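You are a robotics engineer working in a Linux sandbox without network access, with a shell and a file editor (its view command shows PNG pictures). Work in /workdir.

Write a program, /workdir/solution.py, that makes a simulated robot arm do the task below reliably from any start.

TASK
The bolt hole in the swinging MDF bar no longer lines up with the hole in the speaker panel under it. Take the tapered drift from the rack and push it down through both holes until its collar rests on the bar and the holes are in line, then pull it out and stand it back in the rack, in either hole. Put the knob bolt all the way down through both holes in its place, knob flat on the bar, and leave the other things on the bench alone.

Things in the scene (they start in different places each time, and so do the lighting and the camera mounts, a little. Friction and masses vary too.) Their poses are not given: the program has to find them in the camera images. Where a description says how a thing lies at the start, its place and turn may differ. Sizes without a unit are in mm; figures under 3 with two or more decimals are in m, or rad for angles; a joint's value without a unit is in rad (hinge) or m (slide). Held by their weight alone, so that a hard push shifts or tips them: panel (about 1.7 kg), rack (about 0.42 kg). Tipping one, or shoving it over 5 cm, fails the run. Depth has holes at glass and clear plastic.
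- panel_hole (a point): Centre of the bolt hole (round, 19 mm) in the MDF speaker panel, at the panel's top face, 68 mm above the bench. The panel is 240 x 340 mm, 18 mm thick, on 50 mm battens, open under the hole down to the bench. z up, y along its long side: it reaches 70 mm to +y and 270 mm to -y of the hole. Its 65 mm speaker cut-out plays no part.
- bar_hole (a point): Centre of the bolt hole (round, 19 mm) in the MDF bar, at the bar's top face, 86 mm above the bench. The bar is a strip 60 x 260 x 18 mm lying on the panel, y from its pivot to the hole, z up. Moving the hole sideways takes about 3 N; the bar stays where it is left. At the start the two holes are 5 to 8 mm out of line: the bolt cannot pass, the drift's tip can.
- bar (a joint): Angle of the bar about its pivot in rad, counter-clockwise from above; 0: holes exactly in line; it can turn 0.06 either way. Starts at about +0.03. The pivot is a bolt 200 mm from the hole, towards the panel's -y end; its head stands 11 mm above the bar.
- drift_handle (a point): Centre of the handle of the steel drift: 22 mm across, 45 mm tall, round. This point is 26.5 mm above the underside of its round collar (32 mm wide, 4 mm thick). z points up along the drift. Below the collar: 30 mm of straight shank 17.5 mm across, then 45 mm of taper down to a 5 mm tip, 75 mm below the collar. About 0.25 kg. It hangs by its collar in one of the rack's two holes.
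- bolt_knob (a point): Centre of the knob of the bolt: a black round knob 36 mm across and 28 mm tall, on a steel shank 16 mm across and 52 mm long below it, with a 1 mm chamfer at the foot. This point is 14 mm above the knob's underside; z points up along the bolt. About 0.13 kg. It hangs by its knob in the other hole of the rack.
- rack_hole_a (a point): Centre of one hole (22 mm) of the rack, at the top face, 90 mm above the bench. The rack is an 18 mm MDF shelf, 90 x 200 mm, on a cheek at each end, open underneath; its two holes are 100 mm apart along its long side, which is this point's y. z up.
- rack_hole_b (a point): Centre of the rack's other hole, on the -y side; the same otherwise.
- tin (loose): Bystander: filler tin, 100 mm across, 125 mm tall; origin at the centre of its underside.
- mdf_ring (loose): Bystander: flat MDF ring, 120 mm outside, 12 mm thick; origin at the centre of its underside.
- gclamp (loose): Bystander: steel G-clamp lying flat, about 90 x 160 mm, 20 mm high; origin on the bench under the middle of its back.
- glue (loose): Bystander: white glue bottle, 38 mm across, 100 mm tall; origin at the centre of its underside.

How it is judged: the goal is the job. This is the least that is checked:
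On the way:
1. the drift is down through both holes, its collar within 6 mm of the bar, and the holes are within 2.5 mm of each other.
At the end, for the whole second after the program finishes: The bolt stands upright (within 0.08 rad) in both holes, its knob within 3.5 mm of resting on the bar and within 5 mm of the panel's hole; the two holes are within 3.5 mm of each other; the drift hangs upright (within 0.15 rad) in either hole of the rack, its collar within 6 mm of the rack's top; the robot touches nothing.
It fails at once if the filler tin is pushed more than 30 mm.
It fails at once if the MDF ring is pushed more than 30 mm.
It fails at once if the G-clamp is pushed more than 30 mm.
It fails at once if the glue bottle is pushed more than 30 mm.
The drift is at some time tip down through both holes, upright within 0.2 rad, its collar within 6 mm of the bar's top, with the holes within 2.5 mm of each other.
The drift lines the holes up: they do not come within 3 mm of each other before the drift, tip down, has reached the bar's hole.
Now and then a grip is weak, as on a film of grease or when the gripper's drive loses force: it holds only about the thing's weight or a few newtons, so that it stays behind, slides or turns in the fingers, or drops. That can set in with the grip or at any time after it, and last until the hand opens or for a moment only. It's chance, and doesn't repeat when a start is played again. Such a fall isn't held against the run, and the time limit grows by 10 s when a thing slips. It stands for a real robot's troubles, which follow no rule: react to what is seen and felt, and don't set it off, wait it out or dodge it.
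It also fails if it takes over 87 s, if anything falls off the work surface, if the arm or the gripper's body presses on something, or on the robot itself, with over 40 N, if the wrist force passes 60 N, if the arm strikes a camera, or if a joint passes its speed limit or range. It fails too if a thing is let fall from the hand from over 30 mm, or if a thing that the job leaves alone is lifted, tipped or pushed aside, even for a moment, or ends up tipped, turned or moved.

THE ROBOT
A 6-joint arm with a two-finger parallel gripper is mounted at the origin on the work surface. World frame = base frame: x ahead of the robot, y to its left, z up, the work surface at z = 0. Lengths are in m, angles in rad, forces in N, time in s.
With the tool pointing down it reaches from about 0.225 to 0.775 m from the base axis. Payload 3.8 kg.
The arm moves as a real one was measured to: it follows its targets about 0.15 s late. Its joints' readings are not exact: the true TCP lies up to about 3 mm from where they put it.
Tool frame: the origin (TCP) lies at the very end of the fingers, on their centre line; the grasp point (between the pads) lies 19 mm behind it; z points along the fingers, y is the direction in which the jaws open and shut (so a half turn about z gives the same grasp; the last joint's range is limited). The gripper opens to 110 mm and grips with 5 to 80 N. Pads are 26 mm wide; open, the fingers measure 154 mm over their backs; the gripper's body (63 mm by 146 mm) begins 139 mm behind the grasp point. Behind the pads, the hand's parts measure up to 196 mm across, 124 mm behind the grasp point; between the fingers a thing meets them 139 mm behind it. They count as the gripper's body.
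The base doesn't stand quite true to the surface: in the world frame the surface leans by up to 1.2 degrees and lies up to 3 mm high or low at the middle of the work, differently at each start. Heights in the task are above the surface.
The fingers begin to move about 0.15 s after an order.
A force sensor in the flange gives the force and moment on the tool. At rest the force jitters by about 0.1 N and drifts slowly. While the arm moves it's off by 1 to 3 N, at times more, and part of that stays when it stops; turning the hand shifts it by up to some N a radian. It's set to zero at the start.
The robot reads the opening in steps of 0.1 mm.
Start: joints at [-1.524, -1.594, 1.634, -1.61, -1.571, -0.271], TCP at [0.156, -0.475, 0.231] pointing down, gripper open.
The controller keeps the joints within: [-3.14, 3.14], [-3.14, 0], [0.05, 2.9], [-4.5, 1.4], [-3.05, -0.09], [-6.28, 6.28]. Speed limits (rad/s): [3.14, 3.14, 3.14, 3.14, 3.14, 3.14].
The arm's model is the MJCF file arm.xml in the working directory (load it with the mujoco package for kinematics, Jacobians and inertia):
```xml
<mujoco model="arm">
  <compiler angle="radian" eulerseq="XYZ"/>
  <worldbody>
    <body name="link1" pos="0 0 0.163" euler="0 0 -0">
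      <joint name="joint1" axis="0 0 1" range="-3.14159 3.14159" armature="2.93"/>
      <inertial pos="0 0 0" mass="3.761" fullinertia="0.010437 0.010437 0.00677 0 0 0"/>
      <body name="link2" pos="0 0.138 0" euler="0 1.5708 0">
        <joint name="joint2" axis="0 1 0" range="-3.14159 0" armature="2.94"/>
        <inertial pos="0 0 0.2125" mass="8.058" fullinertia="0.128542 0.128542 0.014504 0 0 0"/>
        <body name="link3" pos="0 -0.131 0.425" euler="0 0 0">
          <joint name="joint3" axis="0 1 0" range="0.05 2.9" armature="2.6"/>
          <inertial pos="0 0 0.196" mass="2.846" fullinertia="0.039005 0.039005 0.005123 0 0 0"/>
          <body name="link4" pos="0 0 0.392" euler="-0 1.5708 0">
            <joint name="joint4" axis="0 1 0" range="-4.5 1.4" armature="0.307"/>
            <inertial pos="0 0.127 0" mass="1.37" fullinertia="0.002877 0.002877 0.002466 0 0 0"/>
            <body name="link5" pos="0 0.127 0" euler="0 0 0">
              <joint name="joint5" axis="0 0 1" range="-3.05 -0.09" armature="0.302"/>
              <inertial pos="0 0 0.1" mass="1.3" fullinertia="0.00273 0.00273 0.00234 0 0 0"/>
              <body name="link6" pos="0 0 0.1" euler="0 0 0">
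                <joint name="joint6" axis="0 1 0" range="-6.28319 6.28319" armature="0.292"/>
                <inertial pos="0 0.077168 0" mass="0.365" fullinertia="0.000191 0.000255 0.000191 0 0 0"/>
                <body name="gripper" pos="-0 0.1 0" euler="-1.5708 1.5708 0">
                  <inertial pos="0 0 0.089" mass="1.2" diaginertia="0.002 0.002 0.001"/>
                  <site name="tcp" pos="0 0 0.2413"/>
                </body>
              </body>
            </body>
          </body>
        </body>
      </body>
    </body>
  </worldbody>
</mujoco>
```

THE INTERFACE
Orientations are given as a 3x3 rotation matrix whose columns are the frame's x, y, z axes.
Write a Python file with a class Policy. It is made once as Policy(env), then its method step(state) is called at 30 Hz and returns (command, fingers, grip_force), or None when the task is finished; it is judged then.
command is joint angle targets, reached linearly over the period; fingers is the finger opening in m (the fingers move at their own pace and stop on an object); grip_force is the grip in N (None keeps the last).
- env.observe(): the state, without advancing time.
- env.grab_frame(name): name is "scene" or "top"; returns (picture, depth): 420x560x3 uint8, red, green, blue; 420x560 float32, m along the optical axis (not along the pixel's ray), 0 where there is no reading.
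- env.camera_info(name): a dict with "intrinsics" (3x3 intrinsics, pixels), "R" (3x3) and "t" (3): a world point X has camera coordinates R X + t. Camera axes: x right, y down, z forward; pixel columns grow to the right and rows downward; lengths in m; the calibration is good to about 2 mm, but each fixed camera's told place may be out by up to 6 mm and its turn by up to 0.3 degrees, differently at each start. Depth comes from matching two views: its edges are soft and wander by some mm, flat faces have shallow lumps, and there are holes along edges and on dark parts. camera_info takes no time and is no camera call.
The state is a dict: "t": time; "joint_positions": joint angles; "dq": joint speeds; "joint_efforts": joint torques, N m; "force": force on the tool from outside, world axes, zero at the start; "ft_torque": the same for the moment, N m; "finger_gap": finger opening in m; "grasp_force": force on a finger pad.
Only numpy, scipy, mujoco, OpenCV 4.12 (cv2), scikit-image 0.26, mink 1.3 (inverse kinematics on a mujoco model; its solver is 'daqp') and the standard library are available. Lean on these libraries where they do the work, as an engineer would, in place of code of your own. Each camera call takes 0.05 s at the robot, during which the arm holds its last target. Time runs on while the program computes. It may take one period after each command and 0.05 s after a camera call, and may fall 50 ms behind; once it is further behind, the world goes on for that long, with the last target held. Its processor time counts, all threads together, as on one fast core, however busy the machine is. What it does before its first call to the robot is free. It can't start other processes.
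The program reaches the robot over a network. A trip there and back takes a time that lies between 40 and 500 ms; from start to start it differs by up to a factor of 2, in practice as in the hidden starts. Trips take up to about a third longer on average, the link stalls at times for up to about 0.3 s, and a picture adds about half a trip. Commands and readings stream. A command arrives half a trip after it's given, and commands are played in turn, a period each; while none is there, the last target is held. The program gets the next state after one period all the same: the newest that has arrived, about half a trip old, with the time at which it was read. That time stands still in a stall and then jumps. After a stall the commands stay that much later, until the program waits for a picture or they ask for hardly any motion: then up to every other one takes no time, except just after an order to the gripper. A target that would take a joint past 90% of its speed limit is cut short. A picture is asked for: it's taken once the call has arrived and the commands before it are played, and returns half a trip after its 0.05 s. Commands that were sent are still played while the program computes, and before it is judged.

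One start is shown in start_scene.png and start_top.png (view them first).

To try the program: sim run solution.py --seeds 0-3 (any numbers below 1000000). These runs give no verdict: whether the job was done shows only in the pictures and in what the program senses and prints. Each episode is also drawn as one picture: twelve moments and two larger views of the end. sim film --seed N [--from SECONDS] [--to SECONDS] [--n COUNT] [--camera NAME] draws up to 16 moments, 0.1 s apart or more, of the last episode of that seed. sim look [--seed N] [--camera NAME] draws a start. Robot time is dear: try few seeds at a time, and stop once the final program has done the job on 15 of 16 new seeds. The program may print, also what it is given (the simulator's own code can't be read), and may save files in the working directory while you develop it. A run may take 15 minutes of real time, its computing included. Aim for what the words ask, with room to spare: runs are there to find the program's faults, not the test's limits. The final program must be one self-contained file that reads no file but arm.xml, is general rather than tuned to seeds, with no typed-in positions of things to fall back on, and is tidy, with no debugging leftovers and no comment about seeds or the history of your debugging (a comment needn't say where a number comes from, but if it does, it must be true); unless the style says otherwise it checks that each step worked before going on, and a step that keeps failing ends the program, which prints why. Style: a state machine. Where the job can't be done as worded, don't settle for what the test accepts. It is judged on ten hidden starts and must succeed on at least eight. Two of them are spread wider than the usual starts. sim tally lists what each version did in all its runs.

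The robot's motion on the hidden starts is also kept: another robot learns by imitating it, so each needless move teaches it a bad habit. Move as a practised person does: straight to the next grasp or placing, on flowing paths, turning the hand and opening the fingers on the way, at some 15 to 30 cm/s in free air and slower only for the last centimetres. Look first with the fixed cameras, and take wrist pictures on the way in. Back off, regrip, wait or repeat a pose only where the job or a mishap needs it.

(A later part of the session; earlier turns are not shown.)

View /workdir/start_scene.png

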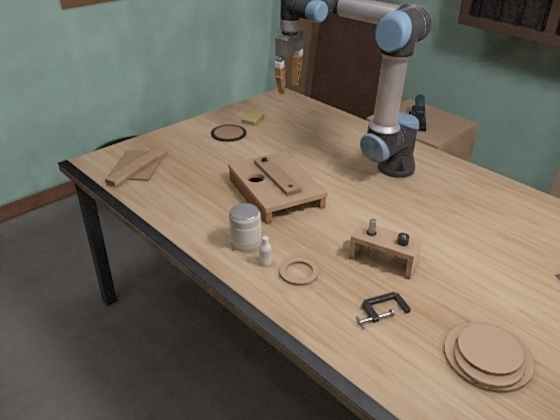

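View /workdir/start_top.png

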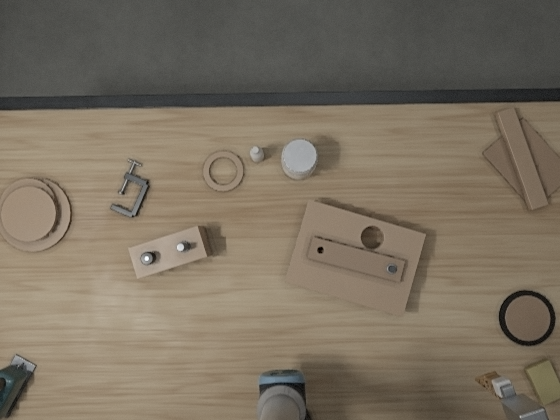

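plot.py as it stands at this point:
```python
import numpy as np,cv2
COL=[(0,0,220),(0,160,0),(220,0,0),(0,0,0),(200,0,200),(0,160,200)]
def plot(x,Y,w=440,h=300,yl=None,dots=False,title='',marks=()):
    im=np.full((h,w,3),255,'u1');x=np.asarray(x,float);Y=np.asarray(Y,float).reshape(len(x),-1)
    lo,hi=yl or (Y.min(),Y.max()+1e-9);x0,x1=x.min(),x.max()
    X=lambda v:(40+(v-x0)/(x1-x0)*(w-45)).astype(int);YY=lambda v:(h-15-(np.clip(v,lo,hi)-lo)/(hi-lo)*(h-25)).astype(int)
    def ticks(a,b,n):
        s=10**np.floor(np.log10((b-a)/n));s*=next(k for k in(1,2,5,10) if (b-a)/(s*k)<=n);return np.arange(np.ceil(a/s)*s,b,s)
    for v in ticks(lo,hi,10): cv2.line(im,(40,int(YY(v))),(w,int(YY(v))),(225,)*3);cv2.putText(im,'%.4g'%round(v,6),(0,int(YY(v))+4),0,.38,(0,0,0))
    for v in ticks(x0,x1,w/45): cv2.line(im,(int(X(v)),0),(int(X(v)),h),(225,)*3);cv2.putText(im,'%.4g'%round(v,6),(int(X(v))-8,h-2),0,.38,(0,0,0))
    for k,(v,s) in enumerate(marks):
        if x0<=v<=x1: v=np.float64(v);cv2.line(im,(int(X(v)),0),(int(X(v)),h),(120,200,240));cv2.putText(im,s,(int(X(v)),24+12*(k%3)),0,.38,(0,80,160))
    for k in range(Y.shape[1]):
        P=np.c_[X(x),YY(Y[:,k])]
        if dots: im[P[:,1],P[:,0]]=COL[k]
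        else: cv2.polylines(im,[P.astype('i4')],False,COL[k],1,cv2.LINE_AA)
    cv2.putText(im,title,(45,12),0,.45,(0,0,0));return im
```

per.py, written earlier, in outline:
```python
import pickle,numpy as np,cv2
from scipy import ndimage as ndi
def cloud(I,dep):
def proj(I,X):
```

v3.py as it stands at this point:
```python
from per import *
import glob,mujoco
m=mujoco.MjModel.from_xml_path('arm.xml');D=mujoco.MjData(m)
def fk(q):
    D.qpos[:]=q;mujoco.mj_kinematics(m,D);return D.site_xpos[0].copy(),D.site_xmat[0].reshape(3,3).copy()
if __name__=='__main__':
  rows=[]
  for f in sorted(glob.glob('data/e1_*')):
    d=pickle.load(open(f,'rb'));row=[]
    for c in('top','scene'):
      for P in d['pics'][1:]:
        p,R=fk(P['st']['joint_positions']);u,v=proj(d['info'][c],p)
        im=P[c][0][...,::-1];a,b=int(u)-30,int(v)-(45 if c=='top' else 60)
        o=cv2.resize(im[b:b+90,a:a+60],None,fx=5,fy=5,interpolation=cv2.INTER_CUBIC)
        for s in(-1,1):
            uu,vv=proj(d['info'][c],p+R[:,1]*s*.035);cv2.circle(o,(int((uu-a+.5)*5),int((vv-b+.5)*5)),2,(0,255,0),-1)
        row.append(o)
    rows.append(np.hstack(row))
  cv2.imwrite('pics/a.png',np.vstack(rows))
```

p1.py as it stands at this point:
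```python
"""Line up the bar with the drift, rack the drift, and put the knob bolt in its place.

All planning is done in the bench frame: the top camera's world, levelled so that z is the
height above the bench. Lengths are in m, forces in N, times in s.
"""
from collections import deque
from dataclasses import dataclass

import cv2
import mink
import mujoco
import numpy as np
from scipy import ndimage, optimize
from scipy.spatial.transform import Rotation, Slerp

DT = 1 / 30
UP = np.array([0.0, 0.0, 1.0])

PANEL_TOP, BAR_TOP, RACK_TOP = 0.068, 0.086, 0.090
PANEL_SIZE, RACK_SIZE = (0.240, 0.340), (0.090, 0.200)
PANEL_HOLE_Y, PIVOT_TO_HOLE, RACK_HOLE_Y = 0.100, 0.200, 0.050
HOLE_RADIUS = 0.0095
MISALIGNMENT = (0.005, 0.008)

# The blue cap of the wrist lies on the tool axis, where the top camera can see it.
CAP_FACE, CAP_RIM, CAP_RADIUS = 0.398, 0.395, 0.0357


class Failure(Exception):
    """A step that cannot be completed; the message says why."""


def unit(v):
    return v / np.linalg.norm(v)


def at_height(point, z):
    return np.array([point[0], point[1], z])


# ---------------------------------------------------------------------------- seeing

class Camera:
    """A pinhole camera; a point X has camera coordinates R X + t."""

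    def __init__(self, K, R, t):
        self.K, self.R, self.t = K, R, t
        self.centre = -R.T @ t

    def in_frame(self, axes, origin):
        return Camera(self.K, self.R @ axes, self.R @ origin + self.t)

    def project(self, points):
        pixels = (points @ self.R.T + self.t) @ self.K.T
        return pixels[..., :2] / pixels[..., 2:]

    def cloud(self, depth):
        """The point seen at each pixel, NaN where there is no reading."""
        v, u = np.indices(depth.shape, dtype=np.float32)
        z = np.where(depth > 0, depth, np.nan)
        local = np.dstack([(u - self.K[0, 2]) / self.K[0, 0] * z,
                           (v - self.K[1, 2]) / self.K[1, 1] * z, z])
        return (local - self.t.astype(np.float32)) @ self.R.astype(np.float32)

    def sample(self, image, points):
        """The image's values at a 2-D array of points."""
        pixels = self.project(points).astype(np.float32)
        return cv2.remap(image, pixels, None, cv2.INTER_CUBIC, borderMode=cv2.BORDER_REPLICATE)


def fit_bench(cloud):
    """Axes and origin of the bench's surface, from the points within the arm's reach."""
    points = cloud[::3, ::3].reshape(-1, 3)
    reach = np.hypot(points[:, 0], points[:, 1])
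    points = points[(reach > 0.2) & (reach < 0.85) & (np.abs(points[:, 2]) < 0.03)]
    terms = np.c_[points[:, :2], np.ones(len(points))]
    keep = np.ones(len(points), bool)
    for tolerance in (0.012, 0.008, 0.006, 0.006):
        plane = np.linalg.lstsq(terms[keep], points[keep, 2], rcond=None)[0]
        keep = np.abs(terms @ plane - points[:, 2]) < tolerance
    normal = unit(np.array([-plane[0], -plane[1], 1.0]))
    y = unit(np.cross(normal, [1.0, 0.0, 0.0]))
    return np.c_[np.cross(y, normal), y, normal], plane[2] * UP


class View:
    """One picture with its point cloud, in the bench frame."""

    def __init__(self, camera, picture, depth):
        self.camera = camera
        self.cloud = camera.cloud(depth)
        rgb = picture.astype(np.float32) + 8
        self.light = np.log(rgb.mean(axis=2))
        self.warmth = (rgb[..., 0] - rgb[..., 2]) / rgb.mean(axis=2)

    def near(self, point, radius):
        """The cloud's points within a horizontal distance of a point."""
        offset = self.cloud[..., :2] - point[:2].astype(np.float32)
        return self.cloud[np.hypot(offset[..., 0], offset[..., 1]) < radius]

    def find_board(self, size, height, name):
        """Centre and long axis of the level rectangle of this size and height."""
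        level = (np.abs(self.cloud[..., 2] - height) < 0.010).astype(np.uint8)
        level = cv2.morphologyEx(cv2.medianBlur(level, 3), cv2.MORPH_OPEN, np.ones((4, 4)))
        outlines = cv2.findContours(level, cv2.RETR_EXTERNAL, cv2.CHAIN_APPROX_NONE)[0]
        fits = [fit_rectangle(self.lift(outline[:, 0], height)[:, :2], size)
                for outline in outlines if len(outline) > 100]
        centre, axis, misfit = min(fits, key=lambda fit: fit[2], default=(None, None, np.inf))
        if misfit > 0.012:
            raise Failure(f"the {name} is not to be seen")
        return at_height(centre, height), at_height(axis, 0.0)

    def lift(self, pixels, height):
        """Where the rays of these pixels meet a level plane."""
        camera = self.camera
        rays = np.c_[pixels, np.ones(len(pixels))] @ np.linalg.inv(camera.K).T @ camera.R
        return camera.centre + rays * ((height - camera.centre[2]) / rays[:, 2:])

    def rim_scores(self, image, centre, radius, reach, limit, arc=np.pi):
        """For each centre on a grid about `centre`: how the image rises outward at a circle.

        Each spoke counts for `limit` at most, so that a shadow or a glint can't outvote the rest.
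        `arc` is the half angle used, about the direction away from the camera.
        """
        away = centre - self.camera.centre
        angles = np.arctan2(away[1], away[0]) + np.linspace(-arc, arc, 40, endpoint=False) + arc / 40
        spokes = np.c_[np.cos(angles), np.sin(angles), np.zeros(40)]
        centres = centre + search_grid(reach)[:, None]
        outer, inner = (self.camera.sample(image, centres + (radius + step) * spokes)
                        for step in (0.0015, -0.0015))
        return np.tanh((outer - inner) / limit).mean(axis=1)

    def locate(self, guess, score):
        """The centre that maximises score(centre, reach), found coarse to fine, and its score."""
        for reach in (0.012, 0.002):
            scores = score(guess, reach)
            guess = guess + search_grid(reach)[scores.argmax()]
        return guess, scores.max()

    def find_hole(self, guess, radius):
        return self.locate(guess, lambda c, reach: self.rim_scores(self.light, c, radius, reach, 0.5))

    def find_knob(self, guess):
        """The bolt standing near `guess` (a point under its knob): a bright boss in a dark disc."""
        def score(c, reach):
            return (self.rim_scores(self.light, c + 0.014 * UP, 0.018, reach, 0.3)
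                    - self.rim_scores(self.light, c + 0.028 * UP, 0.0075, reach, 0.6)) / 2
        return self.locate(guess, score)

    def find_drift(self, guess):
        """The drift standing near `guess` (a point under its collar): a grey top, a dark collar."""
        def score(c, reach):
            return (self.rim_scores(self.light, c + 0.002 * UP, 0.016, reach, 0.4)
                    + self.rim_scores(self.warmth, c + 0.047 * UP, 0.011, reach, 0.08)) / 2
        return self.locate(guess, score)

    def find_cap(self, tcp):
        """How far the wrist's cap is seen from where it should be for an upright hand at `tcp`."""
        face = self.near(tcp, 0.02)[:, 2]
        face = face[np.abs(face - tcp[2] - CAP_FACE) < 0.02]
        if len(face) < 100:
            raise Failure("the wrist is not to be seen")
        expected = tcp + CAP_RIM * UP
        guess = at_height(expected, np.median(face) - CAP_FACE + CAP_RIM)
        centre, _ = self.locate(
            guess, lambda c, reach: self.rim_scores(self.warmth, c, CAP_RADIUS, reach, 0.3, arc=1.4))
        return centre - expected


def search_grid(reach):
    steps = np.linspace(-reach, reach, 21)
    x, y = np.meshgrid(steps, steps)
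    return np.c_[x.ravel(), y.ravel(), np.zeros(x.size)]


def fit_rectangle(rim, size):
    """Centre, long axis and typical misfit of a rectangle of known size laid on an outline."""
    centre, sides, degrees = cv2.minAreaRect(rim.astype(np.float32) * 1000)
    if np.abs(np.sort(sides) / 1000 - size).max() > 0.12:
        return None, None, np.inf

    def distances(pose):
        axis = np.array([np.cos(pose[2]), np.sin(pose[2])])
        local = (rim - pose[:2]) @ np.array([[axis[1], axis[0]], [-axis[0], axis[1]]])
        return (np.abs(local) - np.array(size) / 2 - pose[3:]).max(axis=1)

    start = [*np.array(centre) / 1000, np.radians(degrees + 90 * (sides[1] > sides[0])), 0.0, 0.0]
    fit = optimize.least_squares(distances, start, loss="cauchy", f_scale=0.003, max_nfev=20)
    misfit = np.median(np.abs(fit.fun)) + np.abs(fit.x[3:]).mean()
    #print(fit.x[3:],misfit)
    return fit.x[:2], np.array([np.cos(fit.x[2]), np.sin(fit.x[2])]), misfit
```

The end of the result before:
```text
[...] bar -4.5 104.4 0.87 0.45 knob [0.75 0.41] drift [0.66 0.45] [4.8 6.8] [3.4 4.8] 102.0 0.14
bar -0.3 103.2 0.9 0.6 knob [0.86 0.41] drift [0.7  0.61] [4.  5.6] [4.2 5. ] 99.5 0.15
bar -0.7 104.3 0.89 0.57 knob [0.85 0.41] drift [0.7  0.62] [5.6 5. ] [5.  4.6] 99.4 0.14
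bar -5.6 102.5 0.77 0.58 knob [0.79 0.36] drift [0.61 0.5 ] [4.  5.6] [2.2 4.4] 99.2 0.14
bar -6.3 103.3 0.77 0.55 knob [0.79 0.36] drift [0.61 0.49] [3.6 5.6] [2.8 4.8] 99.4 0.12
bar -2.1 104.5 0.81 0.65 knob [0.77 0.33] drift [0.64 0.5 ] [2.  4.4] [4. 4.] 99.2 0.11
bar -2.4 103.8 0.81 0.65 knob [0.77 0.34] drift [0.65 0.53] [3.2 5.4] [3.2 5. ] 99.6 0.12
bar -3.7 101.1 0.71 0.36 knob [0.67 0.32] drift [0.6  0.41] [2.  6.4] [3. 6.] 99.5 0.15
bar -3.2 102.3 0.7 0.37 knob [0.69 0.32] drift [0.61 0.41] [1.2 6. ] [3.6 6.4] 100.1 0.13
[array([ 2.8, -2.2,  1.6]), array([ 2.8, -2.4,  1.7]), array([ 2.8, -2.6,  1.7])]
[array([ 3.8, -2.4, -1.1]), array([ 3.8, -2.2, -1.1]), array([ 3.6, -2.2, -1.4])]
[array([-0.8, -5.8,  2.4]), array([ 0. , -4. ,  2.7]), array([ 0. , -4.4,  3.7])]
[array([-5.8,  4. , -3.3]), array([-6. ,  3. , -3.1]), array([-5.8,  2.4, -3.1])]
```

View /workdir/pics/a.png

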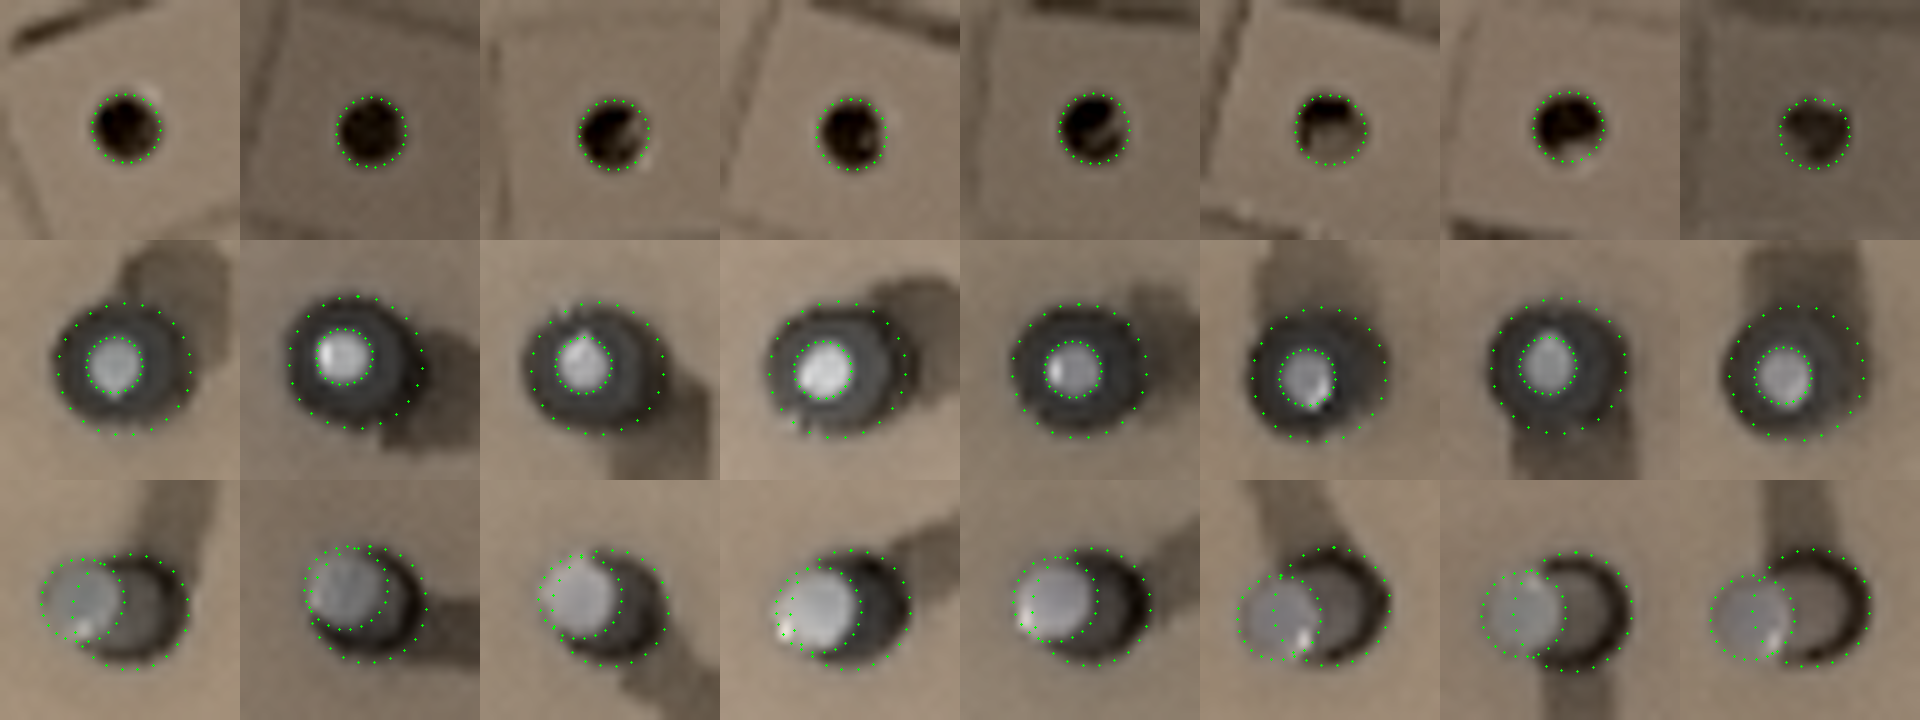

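```bash
cd /workdir; python - <<'E'
s=open('p1.py').read()
s=s.replace("np.ones((4, 4))","np.ones((5, 5))").replace("(0.0015, -0.0015)","(0.001, -0.001)")
s=s.replace("self.light, c, radius, reach, 0.5)","self.light, c, radius, reach, 0.6)").replace("0.0075, reach, 0.6","0.007, reach, 0.8").replace("0.018, reach, 0.3","0.0185, reach, 0.5")
s=s.replace("0.016, reach, 0.4","0.016, reach, 0.6").replace("c + 0.047 * UP, 0.011, reach, 0.08","c + 0.048 * UP, 0.011, reach, 0.12").replace("CAP_RADIUS, reach, 0.3","CAP_RADIUS, reach, 0.6")
open('p1.py','w').write(s)
E
rm pics/a.png; OMP_NUM_THREADS=1 python t1.py
```

```text
bar -5.1 101.0 0.7 0.23 knob [0.47 0.2 ] drift [0.35 0.28] [2.6 1.8] [-0.8  2.2] 100.4 1.51
bar -6.0 100.9 0.7 0.22 knob [0.47 0.2 ] drift [0.36 0.3 ] [1.8 0.2] [0.8 0.8] 100.6 1.02
bar -5.6 100.4 0.74 0.39 knob [0.57 0.25] drift [0.41 0.28] [4.  0.8] [3.2 0.4] 100.5 0.13
bar -4.4 100.8 0.74 0.4 knob [0.57 0.25] drift [0.41 0.27] [3.4 0.2] [2.6 0. ] 100.3 0.13
bar -3.0 99.4 0.66 0.33 knob [0.48 0.22] drift [0.39 0.27] [0.2 3. ] [-0.8  3. ] 99.9 0.3
bar -4.2 100.0 0.66 0.31 knob [0.48 0.22] drift [0.39 0.27] [1. 4.] [0.2 4.2] 99.7 0.14
bar -6.0 100.9 0.62 0.34 knob [0.46 0.24] drift [0.39 0.28] [1.  5.2] [1.6 3.6] 101.6 0.14
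bar -6.8 100.6 0.64 0.34 knob [0.46 0.25] drift [0.4  0.28] [2.  3.8] [1.  2.4] 101.4 0.11
bar -2.6 99.8 0.76 0.45 knob [0.55 0.26] drift [0.43 0.36] [1.4 2.8] [1.6 2.6] 99.9 0.17
bar -2.6 100.8 0.75 0.43 knob [0.54 0.26] drift [0.44 0.37] [2.8 2.2] [2.4 2.4] 100.1 0.11
bar -7.0 98.9 0.63 0.4 knob [0.51 0.21] drift [0.37 0.3 ] [1.  2.8] [-0.4  2.4] 99.9 0.14
bar -7.4 99.6 0.63 0.38 knob [0.51 0.22] drift [0.37 0.29] [0.6 2.8] [0.4 2.6] 99.8 0.12
bar -5.0 100.7 0.68 0.44 knob [0.48 0.21] drift [0.4 0.3] [-0.6  1.2] [1.4 2. ] 100.4 0.11
bar -5.1 100.0 0.68 0.44 knob [0.49 0.22] drift [0.4  0.32] [0.6 2.4] [0.2 2.4] 100.1 0.11
bar -6.5 97.9 0.5 0.24 knob [0.41 0.2 ] drift [0.37 0.23] [-0.8  3.2] [0.4 4.2] 100.9 0.11
bar -5.8 99.3 0.49 0.24 knob [0.42 0.2 ] drift [0.38 0.23] [-1.6  3.2] [1.2 4.4] 100.9 0.11
[array([ 2.6, -3. ,  1.6]), array([ 2.6, -2.8,  1.7]), array([ 3. , -2.6,  1.7])]
[array([ 3.6, -2.2, -1.1]), array([ 4. , -2.4, -1.1]), array([ 3.4, -2.2, -1.4])]
[array([-1. , -7. ,  2.4]), array([-0.6, -4. ,  2.7]), array([ 0.2, -4.6,  3.7])]
[array([-6. ,  4. , -3.3]), array([-6.2,  3.2, -3.1]), array([-5.8,  2.2, -3.1])]
```

```bash
cd /workdir; python - <<'E'
s=open('p1.py').read()
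s=s.replace("(rgb[..., 0] - rgb[..., 2]) / rgb.mean(axis=2)","(rgb[..., 0] - rgb[..., 2]) / rgb.mean()")
open('p1.py','w').write(s)
E
OMP_NUM_THREADS=1 python t1.py
```

```text
bar -5.1 101.0 0.7 0.23 knob [0.47 0.2 ] drift [0.34 0.23] [2.6 1.8] [-0.4  2.4] 100.6 0.57
bar -6.0 100.9 0.7 0.22 knob [0.47 0.2 ] drift [0.34 0.23] [1.8 0.2] [1.  0.8] 100.6 0.32
bar -5.6 100.4 0.74 0.39 knob [0.57 0.25] drift [0.33 0.19] [4.  0.8] [3.6 0.6] 100.3 0.11
bar -4.4 100.8 0.74 0.4 knob [0.57 0.25] drift [0.33 0.19] [3.4 0.2] [3.  0.8] 99.5 0.11
bar -3.0 99.4 0.66 0.33 knob [0.48 0.22] drift [0.31 0.21] [0.2 3. ] [-0.6  3.4] 99.5 0.26
bar -4.2 100.0 0.66 0.31 knob [0.48 0.22] drift [0.3  0.21] [1. 4.] [0.2 4.4] 99.5 0.11
bar -6.0 100.9 0.62 0.34 knob [0.46 0.24] drift [0.31 0.21] [1.  5.2] [1.6 4. ] 101.2 0.11
bar -6.8 100.6 0.64 0.34 knob [0.46 0.25] drift [0.32 0.21] [2.  3.8] [1.  2.6] 101.2 0.11
bar -2.6 99.8 0.76 0.45 knob [0.55 0.26] drift [0.36 0.28] [1.4 2.8] [2.  2.8] 100.2 0.16
bar -2.6 100.8 0.75 0.43 knob [0.54 0.26] drift [0.37 0.28] [2.8 2.2] [2.4 2.4] 100.1 0.11
bar -7.0 98.9 0.63 0.4 knob [0.51 0.21] drift [0.35 0.27] [1.  2.8] [-0.2  2.6] 100.0 0.12
bar -7.4 99.6 0.63 0.38 knob [0.51 0.22] drift [0.35 0.28] [0.6 2.8] [0.4 2.8] 100.0 0.12
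bar -5.0 100.7 0.68 0.44 knob [0.48 0.21] drift [0.36 0.21] [-0.6  1.2] [1.4 2.2] 100.6 0.12
bar -5.1 100.0 0.68 0.44 knob [0.49 0.22] drift [0.36 0.21] [0.6 2.4] [0.2 2.8] 100.5 0.12
bar -6.5 97.9 0.5 0.24 knob [0.41 0.2 ] drift [0.38 0.19] [-0.8  3.2] [0.4 4.6] 101.3 0.12
bar -5.8 99.3 0.49 0.24 knob [0.42 0.2 ] drift [0.38 0.19] [-1.6  3.2] [1.2 4.4] 100.9 0.12
[array([ 2.8, -2. ,  1.6]), array([ 3. , -2.4,  1.7]), array([ 3.2, -2.6,  1.7])]
[array([ 3.8, -2. , -1.1]), array([ 4. , -2.2, -1.1]), array([ 4. , -1.6, -1.4])]
[array([-1. , -6.2,  2.4]), array([-0.6, -5.4,  2.7]), array([-1.2, -6.6,  3.7])]
[array([-5. ,  2.4, -3.3]), array([-5.2,  2.2, -3.1]), array([-5.2,  2.8, -3.1])]
```

```bash
cd /workdir; cat > m1.py <<'E'

from scipy.interpolate import BSpline
import pickle,time
class Policy:
    def __init__(s, env):
        s.env=env; s.m=mujoco.MjModel.from_xml_path('arm.xml'); s.c=mink.Configuration(s.m)
        s.task=mink.FrameTask('tcp','site',1,1); s.g=s.run(); s.log=[]; s.pics=[]; s.marks=[]
        s.gap=.11;s.grip=30;s.v=0;s.tare=np.zeros(3);s.F=deque(maxlen=4);s.meta={}
    def fk(s,q):
        s.c.update(q);T=s.c.get_transform_frame_to_world('tcp','site');return s.ax.T@(T.translation()-s.o),s.ax.T@T.rotation().as_matrix()
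    def cmd(s,p,R=None):
        s.p=np.array(p);s.R=s.R if R is None else R
        s.c.update(s.q); s.task.set_target(mink.SE3.from_rotation_and_translation(mink.SO3.from_matrix(s.ax@s.R),s.ax@s.p+s.o))
        for i in range(2): s.c.integrate_inplace(mink.solve_ik(s.c,[s.task],1,'daqp',1e-8),1)
        s.q=s.c.q.copy()
    def glide(s,pts,R=None,v0=0,v1=0,vmax=.28,acc=.7):
        P=np.array([s.p,*pts]);k=min(2,len(P)-1)
        path=BSpline(np.r_[[0]*k,np.linspace(0,1,len(P)-k+1),[1]*k],P,k)(np.linspace(0,1,200))
        d=np.diff(path,axis=0);ds=np.linalg.norm(d,axis=1);S=np.r_[0,ds.cumsum()]
        kap=np.linalg.norm(np.diff(d/ds[:,None],axis=0),axis=1)/ds[1:]
        v2=np.r_[v0**2,np.minimum(vmax**2,1.5*acc/(kap+1e-6)),v1**2]
        v2=np.minimum(np.minimum.accumulate(v2-2*acc*S)+2*acc*S,np.minimum.accumulate((v2+2*acc*S)[::-1])[::-1]-2*acc*S)
        v=np.sqrt(np.maximum(v2,0));T=np.r_[0,(2*ds/(v[1:]+v[:-1])).cumsum()]
        sl=Slerp([0,1],Rotation.from_matrix([s.R,s.R if R is None else R]))
        for t in np.linspace(0,T[-1],int(np.ceil(T[-1]/DT))+1)[1:]:
            u=min(t/T[-1]/.85,1);s.cmd([np.interp(t,T,c) for c in path.T],sl(u*u*(3-2*u)).as_matrix());yield
    def hold(s,T):
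        for i in range(round(T/DT)): yield
    def mark(s,n): s.marks.append((s.st['t'],n))
    def snap(s,n,cams=('top','scene')):
        d={c:s.env.grab_frame(c) for c in cams}; d['st']=s.env.observe();d['n']=n; s.pics.append(d); return d
    def f(s): return s.ax.T@s.st['force']-s.tare
    def zero(s): s.tare=s.ax.T@np.mean(s.F,0)
    def insert(s,zend,ff=None,v=.025):
        off=np.zeros(2);base=s.p.copy();z=s.p[2];n=0
        while True:
            f=s.f();me=s.fk(s.st['joint_positions'])[0]
            if f[2]>8: n+=1
            if n or z<zend-.005: break
            vv=np.clip((z-zend-.002)*4,.005,v)
            z=max(z-vv*DT,min(z,me[2]-vv*.35-.0005))
            m=np.linalg.norm(f[:2]);off+=f[:2]/m*max(m-3,0)*.0008*DT
            s.cmd([*(base[:2]+off+(ff(z) if ff else 0)),z]);yield
        print('stop',(me[2]-zend)*1e3,f,off*1e3)
        s.cmd(at_height(s.p,me[2]));yield from s.hold(.4)
    def run(s):
        s.q=s.st['joint_positions'].copy();s.ax=np.eye(3);s.o=np.zeros(3)
        d=s.snap('start');I=s.env.camera_info('top');cam=Camera(I['intrinsics'],I['R'],I['t'])
        s.ax,s.o=fit_bench(cam.cloud(d['top'][1]));cam=cam.in_frame(s.ax,s.o);V=View(cam,*d['top']);s.meta['o0']=s.o.copy()
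        s.p,s.R=s.fk(s.q)
        pc,pa=V.find_board(PANEL_SIZE,PANEL_TOP,'p');rc,ra=V.find_board(RACK_SIZE,RACK_TOP,'r')
        if pa[1]<0:pa=-pa
        bh,_=V.find_hole(at_height(pc+.1*pa,BAR_TOP),.0095);px=np.cross(pa,UP)
        H=[rc+.05*ra,rc-.05*ra];K=[V.find_knob(h) for h in H];k=int(K[1][1]>K[0][1]);kn=K[k][0];dr=V.find_drift(H[1-k])[0]
        R=np.c_[np.cross(px,-UP),px,-UP];s.gap=.06
        yield from s.glide([dr+.13*UP,dr+.065*UP],R);yield from s.hold(.25)
        d=s.snap('hover');sh=View(cam,*d['top']).find_cap(s.fk(d['st']['joint_positions'])[0]);print('shift',sh*1e3)
        s.o=s.o-s.ax@sh;s.p=s.p+sh;s.meta.update(ax=s.ax,o=s.o,bh=bh,dr=dr,kn=kn,px=px)
        g=.010
        s.gap=.04
        yield from s.glide([dr+.04*UP,dr+g*UP]);yield from s.hold(.2);s.zero();s.mark('close');s.gap=0;s.grip=40
        yield from s.hold(.8);s.snap('grasp');s.mark('lift')
        e=bh+.002*px
        yield from s.glide([dr+(g+.06)*UP,dr+(g+.075+.06)*UP,e+(g+.075+.06)*UP,e+(g+.075+.01)*UP]);yield from s.hold(.3)
        d=s.snap('over');s.zero();s.mark('ins')
        yield from s.insert(BAR_TOP+g,lambda z:px[:2]*.003*np.clip((BAR_TOP+g+.075-z)/.016,0,1))
        d=s.snap('in');s.mark('probe');print('hole',(s.p-bh)@px*1e3,(s.p-bh)@pa*1e3)
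        yield from s.glide([s.p+.002*UP]);c=s.p.copy()
        for dv in(px*.002,0*px,-px*.002,0*px,pa*.0015,-pa*.0015,0*px):
            yield from s.glide([c+dv],vmax=.004)
        s.mark('pull')
        yield from s.glide([c+.06*UP,c+.135*UP,dr+(g+.135)*UP,dr+(g+.075)*UP],v1=.05);s.zero();s.mark('ins')
        yield from s.insert(RACK_TOP+g,v=.05);s.gap=.06;s.mark('open');yield from s.hold(.4)
        gb=.005
        yield from s.glide([dr+.04*UP,dr+.08*UP,kn+.08*UP,kn+.04*UP,kn+gb*UP]);yield from s.hold(.2);s.zero();s.mark('close');s.gap=0;s.grip=25
        yield from s.hold(.8);s.snap('graspb');s.mark('lift');c=at_height(c,BAR_TOP)
        yield from s.glide([kn+.04*UP,kn+.135*UP,c+.135*UP,c+(gb+.052+.01)*UP]);yield from s.hold(.3)
        s.snap('overb');s.zero();s.mark('ins')
        yield from s.insert(BAR_TOP+gb,v=.015);s.gap=.06;s.mark('open');yield from s.hold(.4)
        yield from s.glide([s.p+.08*UP]);yield from s.hold(.3);s.snap('end')
    def step(s,st):
        s.st=st;s.F.append(st['force'])
        try: next(s.g)
        except StopIteration:
            n=f'/workdir/data/e2_{time.time_ns()%10**6}.pkl';print(n)
            pickle.dump(dict(pics=s.pics,log=s.log,marks=s.marks,meta=s.meta,info={c:s.env.camera_info(c) for c in('top','scene')}),open(n,'wb')); return None
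        s.log.append((st,s.p.copy(),s.fk(st['joint_positions'])[0],s.f())); return s.q,s.gap,s.grip
E
cat p1.py m1.py > exp2.py; sim run exp2.py --seeds 0-2
```

```text
seed 0: ran (39.03 s, 1.68 s of it while the program computed)
  peaks (forces smoothed over 0.04 s; joint_speed as a share of its limit): {'wrist_N': 12.0, 'joint_speed': 0.35}
  printed:
    shift [ 3.6        -1.8        -0.92645116]
    stop 11.85151090014043 [ 3.35203132 -2.41297559  9.22234122] [ 1.26186775 -0.93357708]
    hole 6.497935630421325 -0.46911111890988894
    stop -0.12694644630228957 [-2.27740696 -1.20550809  9.75980718] [0. 0.]
    stop 0.5210659739752349 [-1.30112376  1.07099397  8.96935436] [0. 0.]
    /workdir/data/e2_10320.pkl
seed 1: ran (38.09 s, 1.16 s of it while the program computed)
  peaks (forces smoothed over 0.04 s; joint_speed as a share of its limit): {'wrist_N': 9.24, 'joint_speed': 0.25}
  printed:
    shift [-4.8         2.8        -3.07805639]
    stop 1.4584881003033845 [-2.55908784e+00 -3.50611725e-03  8.44316390e+00] [-0.30478331 -0.16609268]
    hole 4.658979768984091 -0.06469036575498588
    stop -0.20832983138341366 [-0.87511575 -0.95237861  8.69519658] [0. 0.]
    stop 1.101699546922616 [-1.12967682 -0.04197403  8.80544142] [0. 0.]
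    /workdir/data/e2_724032.pkl
seed 2: ran (39.43 s, 1.5 s of it while the program computed)
  peaks (forces smoothed over 0.04 s; joint_speed as a share of its limit): {'wrist_N': 14.47, 'joint_speed': 0.32}
  printed:
    shift [ 3.4        -2.2         1.43937376]
    stop -0.18074943916907005 [-0.16734907 -1.79109632  8.55368683] [-0.20882775 -0.51198972]
    hole 4.9457184807994885 -0.5502690428253418
    stop -0.2053724739964624 [-2.56253136  0.26233252  8.63487866] [0. 0.]
    stop -0.18193113304988684 [-1.02237375  0.62886655  8.73718774] [0. 0.]
    /workdir/data/e2_714916.pkl
seed 0 drawn, picture: /workdir/pics/film_15_0.png
seed 1 drawn, picture: /workdir/pics/film_15_1.png
seed 2 drawn, picture: /workdir/pics/film_15_2.png
3 run
```

```bash
cd /workdir; cat > v6.py <<'E'
import pickle,sys,numpy as np,cv2
from plot import plot
rows=[]
for f in sys.argv[1:]:
    d=pickle.load(open(f,'rb'));L=d['log'];t=np.array([l[0]['t'] for l in L]);m=t>4;t=t[m];L=[l for l,k in zip(L,m) if k]
    rows+=[plot(t,[l[3] for l in L],w=1900,h=260,marks=d['marks'],title=f,yl=(-10,16)),plot(t,[[*(1e3*(l[2]-l[1])),l[0]['finger_gap']*100,l[0]['grasp_force']/10] for l in L],w=1900,h=220,yl=(-3,6))]
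cv2.imwrite('pics/a.png',np.vstack(rows))
rows=[]
from per import proj
from v3 import fk
for f in sys.argv[1:]:
    d=pickle.load(open(f,'rb'));row=[]
    for P in d['pics'][2:]:
        p,R=fk(P['st']['joint_positions']);u,v=proj(d['info']['scene'],p).astype(int)
        row.append(cv2.resize(P['scene'][0][v-30:v+45,u-25:u+25,::-1],None,fx=6,fy=6,interpolation=cv2.INTER_CUBIC))
    rows.append(np.hstack(row))
cv2.imwrite('pics/b.png',np.vstack(rows))
E
python v6.py data/e2_10320.pkl data/e2_724032.pkl data/e2_714916.pkl
```

View /workdir/pics/a.png

View /workdir/pics/b.png

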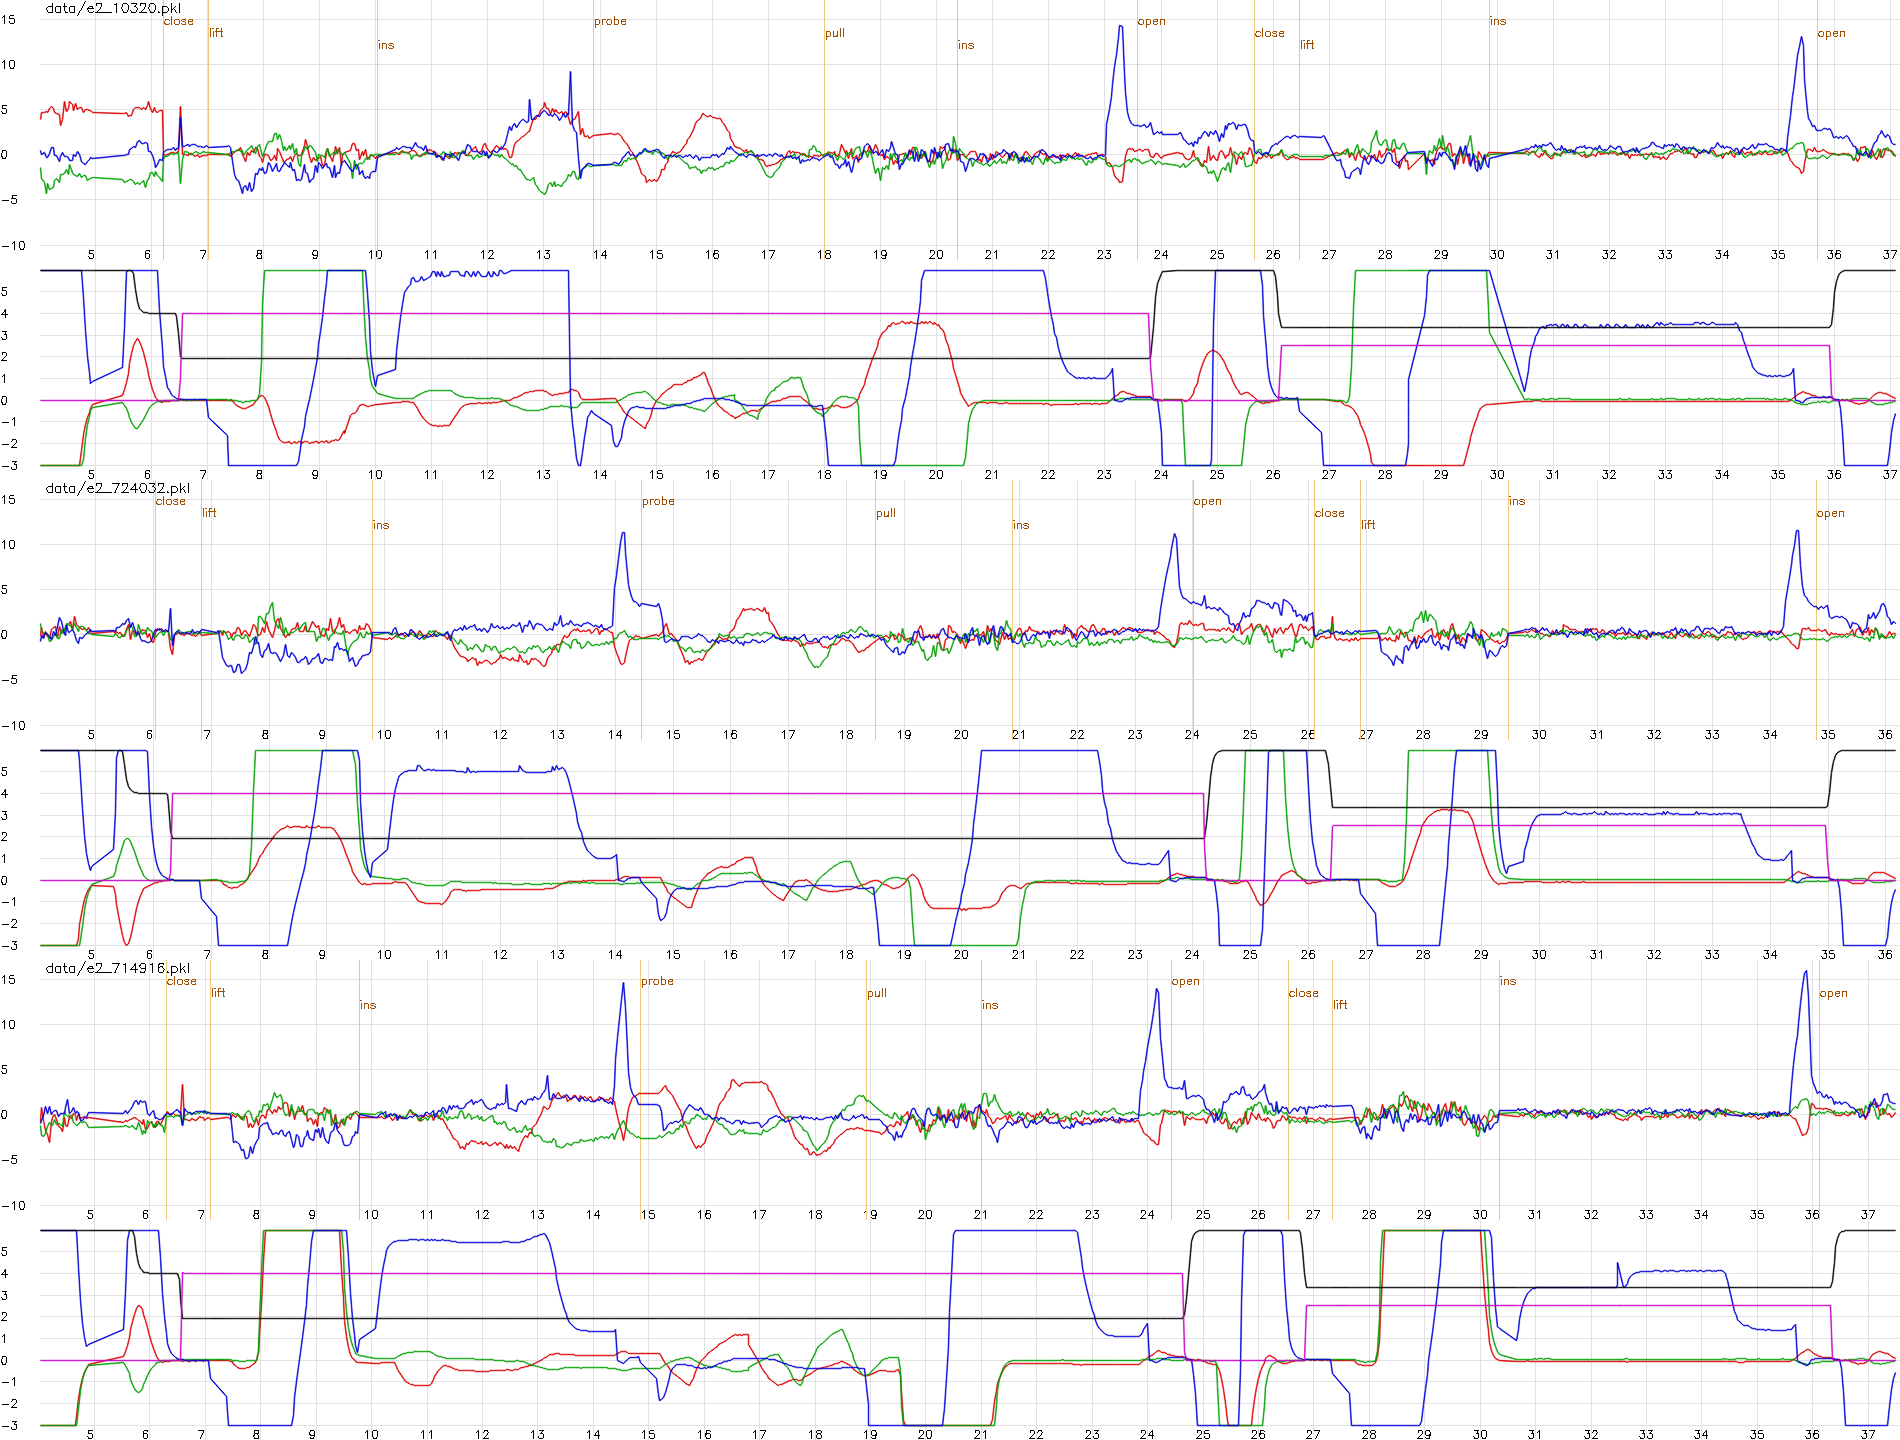

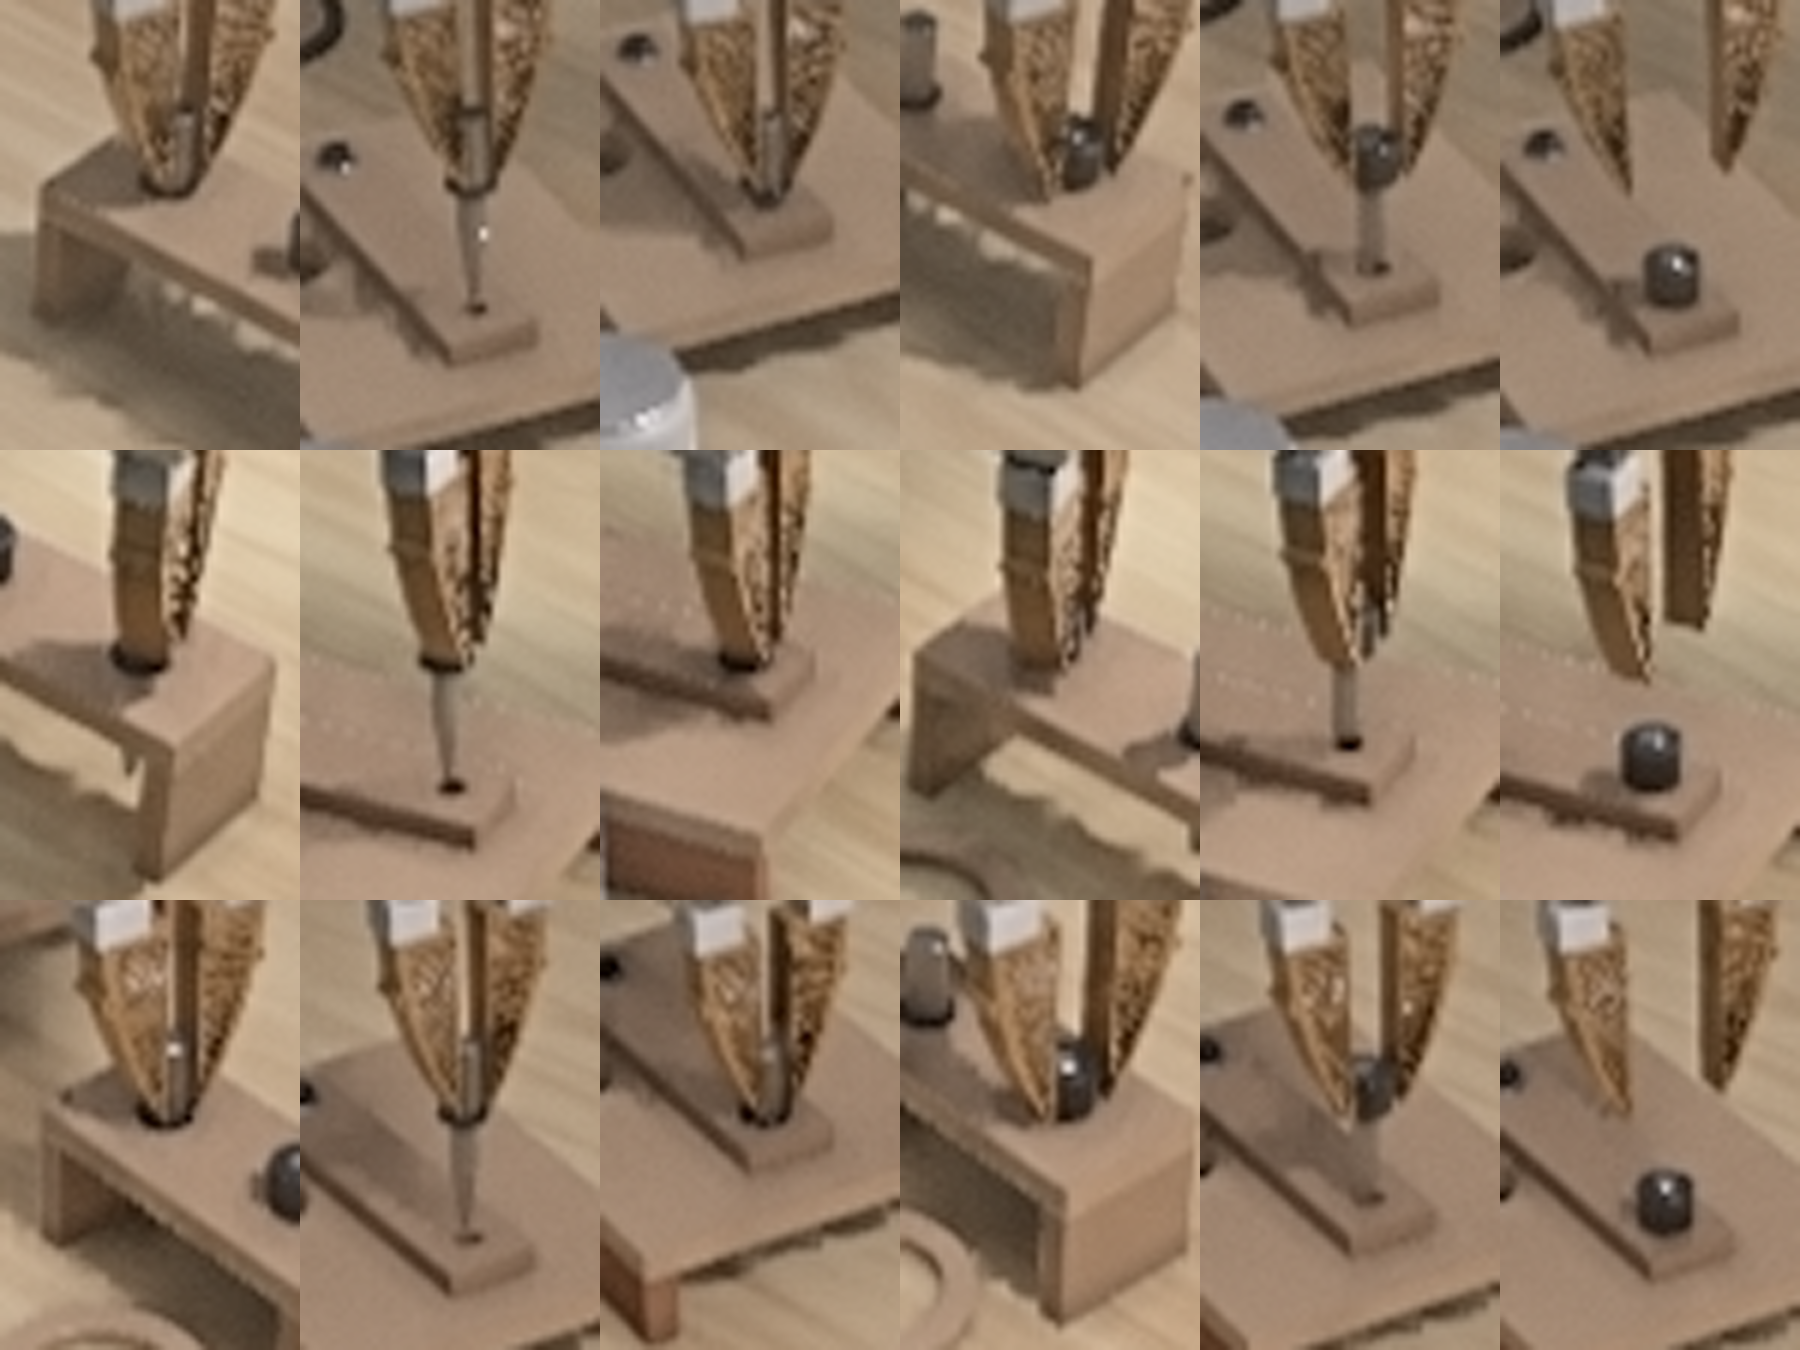

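```bash
cd /workdir; python - <<'E'
s=open('m1.py').read()
a=s.index("s.mark('close');s.gap=0;s.grip=40");b=s.index("    def step(")
s=s[:a]+'''s.mark('close');s.gap=0;s.grip=15
        yield from s.hold(.6);s.mark('press')
        yield from s.glide([s.p-.004*UP],vmax=.005);yield from s.hold(.3)
        e=at_height((dr+bh)/2-[.03,0,0],0)
        yield from s.glide([dr+.2*UP*.5,dr+.14*UP,e+.23*UP,e+.2*UP,e+.092*UP]);yield from s.hold(.2);s.gap=.07;yield from s.hold(.15)
        yield from s.glide([e+.2*UP,e+.24*UP,kn+.12*UP,kn+.005*UP]);yield from s.hold(.2);s.zero();s.gap=0;yield from s.hold(.6);s.mark('press')
        yield from s.glide([s.p-.003*UP],vmax=.005);yield from s.hold(.3)
        e=e-[.12,0,0]
        yield from s.glide([kn+.2*UP*.5,kn+.14*UP,e+.23*UP,e+.2*UP,e+.07*UP]);yield from s.hold(.2);s.gap=.07;yield from s.hold(.15)
        yield from s.glide([e+.2*UP,e+.24*UP,np.array([.3,.35,.24])]);yield from s.hold(.3);s.snap('lying');yield from s.hold(1);s.snap('lying')
'''+s[b:]
open('exp3.py','w').write(open('p1.py').read()+s.replace('e2_','e3_'))
E
sim run exp3.py --seeds 3-5
```

```text
seed 3: ran (23.66 s, 0.89 s of it while the program computed)
  peaks (forces smoothed over 0.04 s; joint_speed as a share of its limit): {'wrist_N': 3.51, 'joint_speed': 0.27}
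  printed:
    shift [-0.6       -5.8        2.8761443]
    /workdir/data/e3_660663.pkl
seed 4: ran (22.27 s, 0.78 s of it while the program computed)
  peaks (forces smoothed over 0.04 s; joint_speed as a share of its limit): {'wrist_N': 26.2, 'joint_speed': 0.4}
  printed:
    shift [-1.6       -6.        -0.9988838]
    /workdir/data/e3_753878.pkl
seed 5: ran (22.55 s, 0.79 s of it while the program computed)
  peaks (forces smoothed over 0.04 s; joint_speed as a share of its limit): {'wrist_N': 29.41, 'joint_speed': 0.31}
  printed:
    shift [-1.2        -2.8        -4.27172137]
    /workdir/data/e3_107543.pkl
seed 3 drawn, picture: /workdir/pics/film_18_3.png
seed 4 drawn, picture: /workdir/pics/film_18_4.png
seed 5 drawn, picture: /workdir/pics/film_18_5.png
3 run
```

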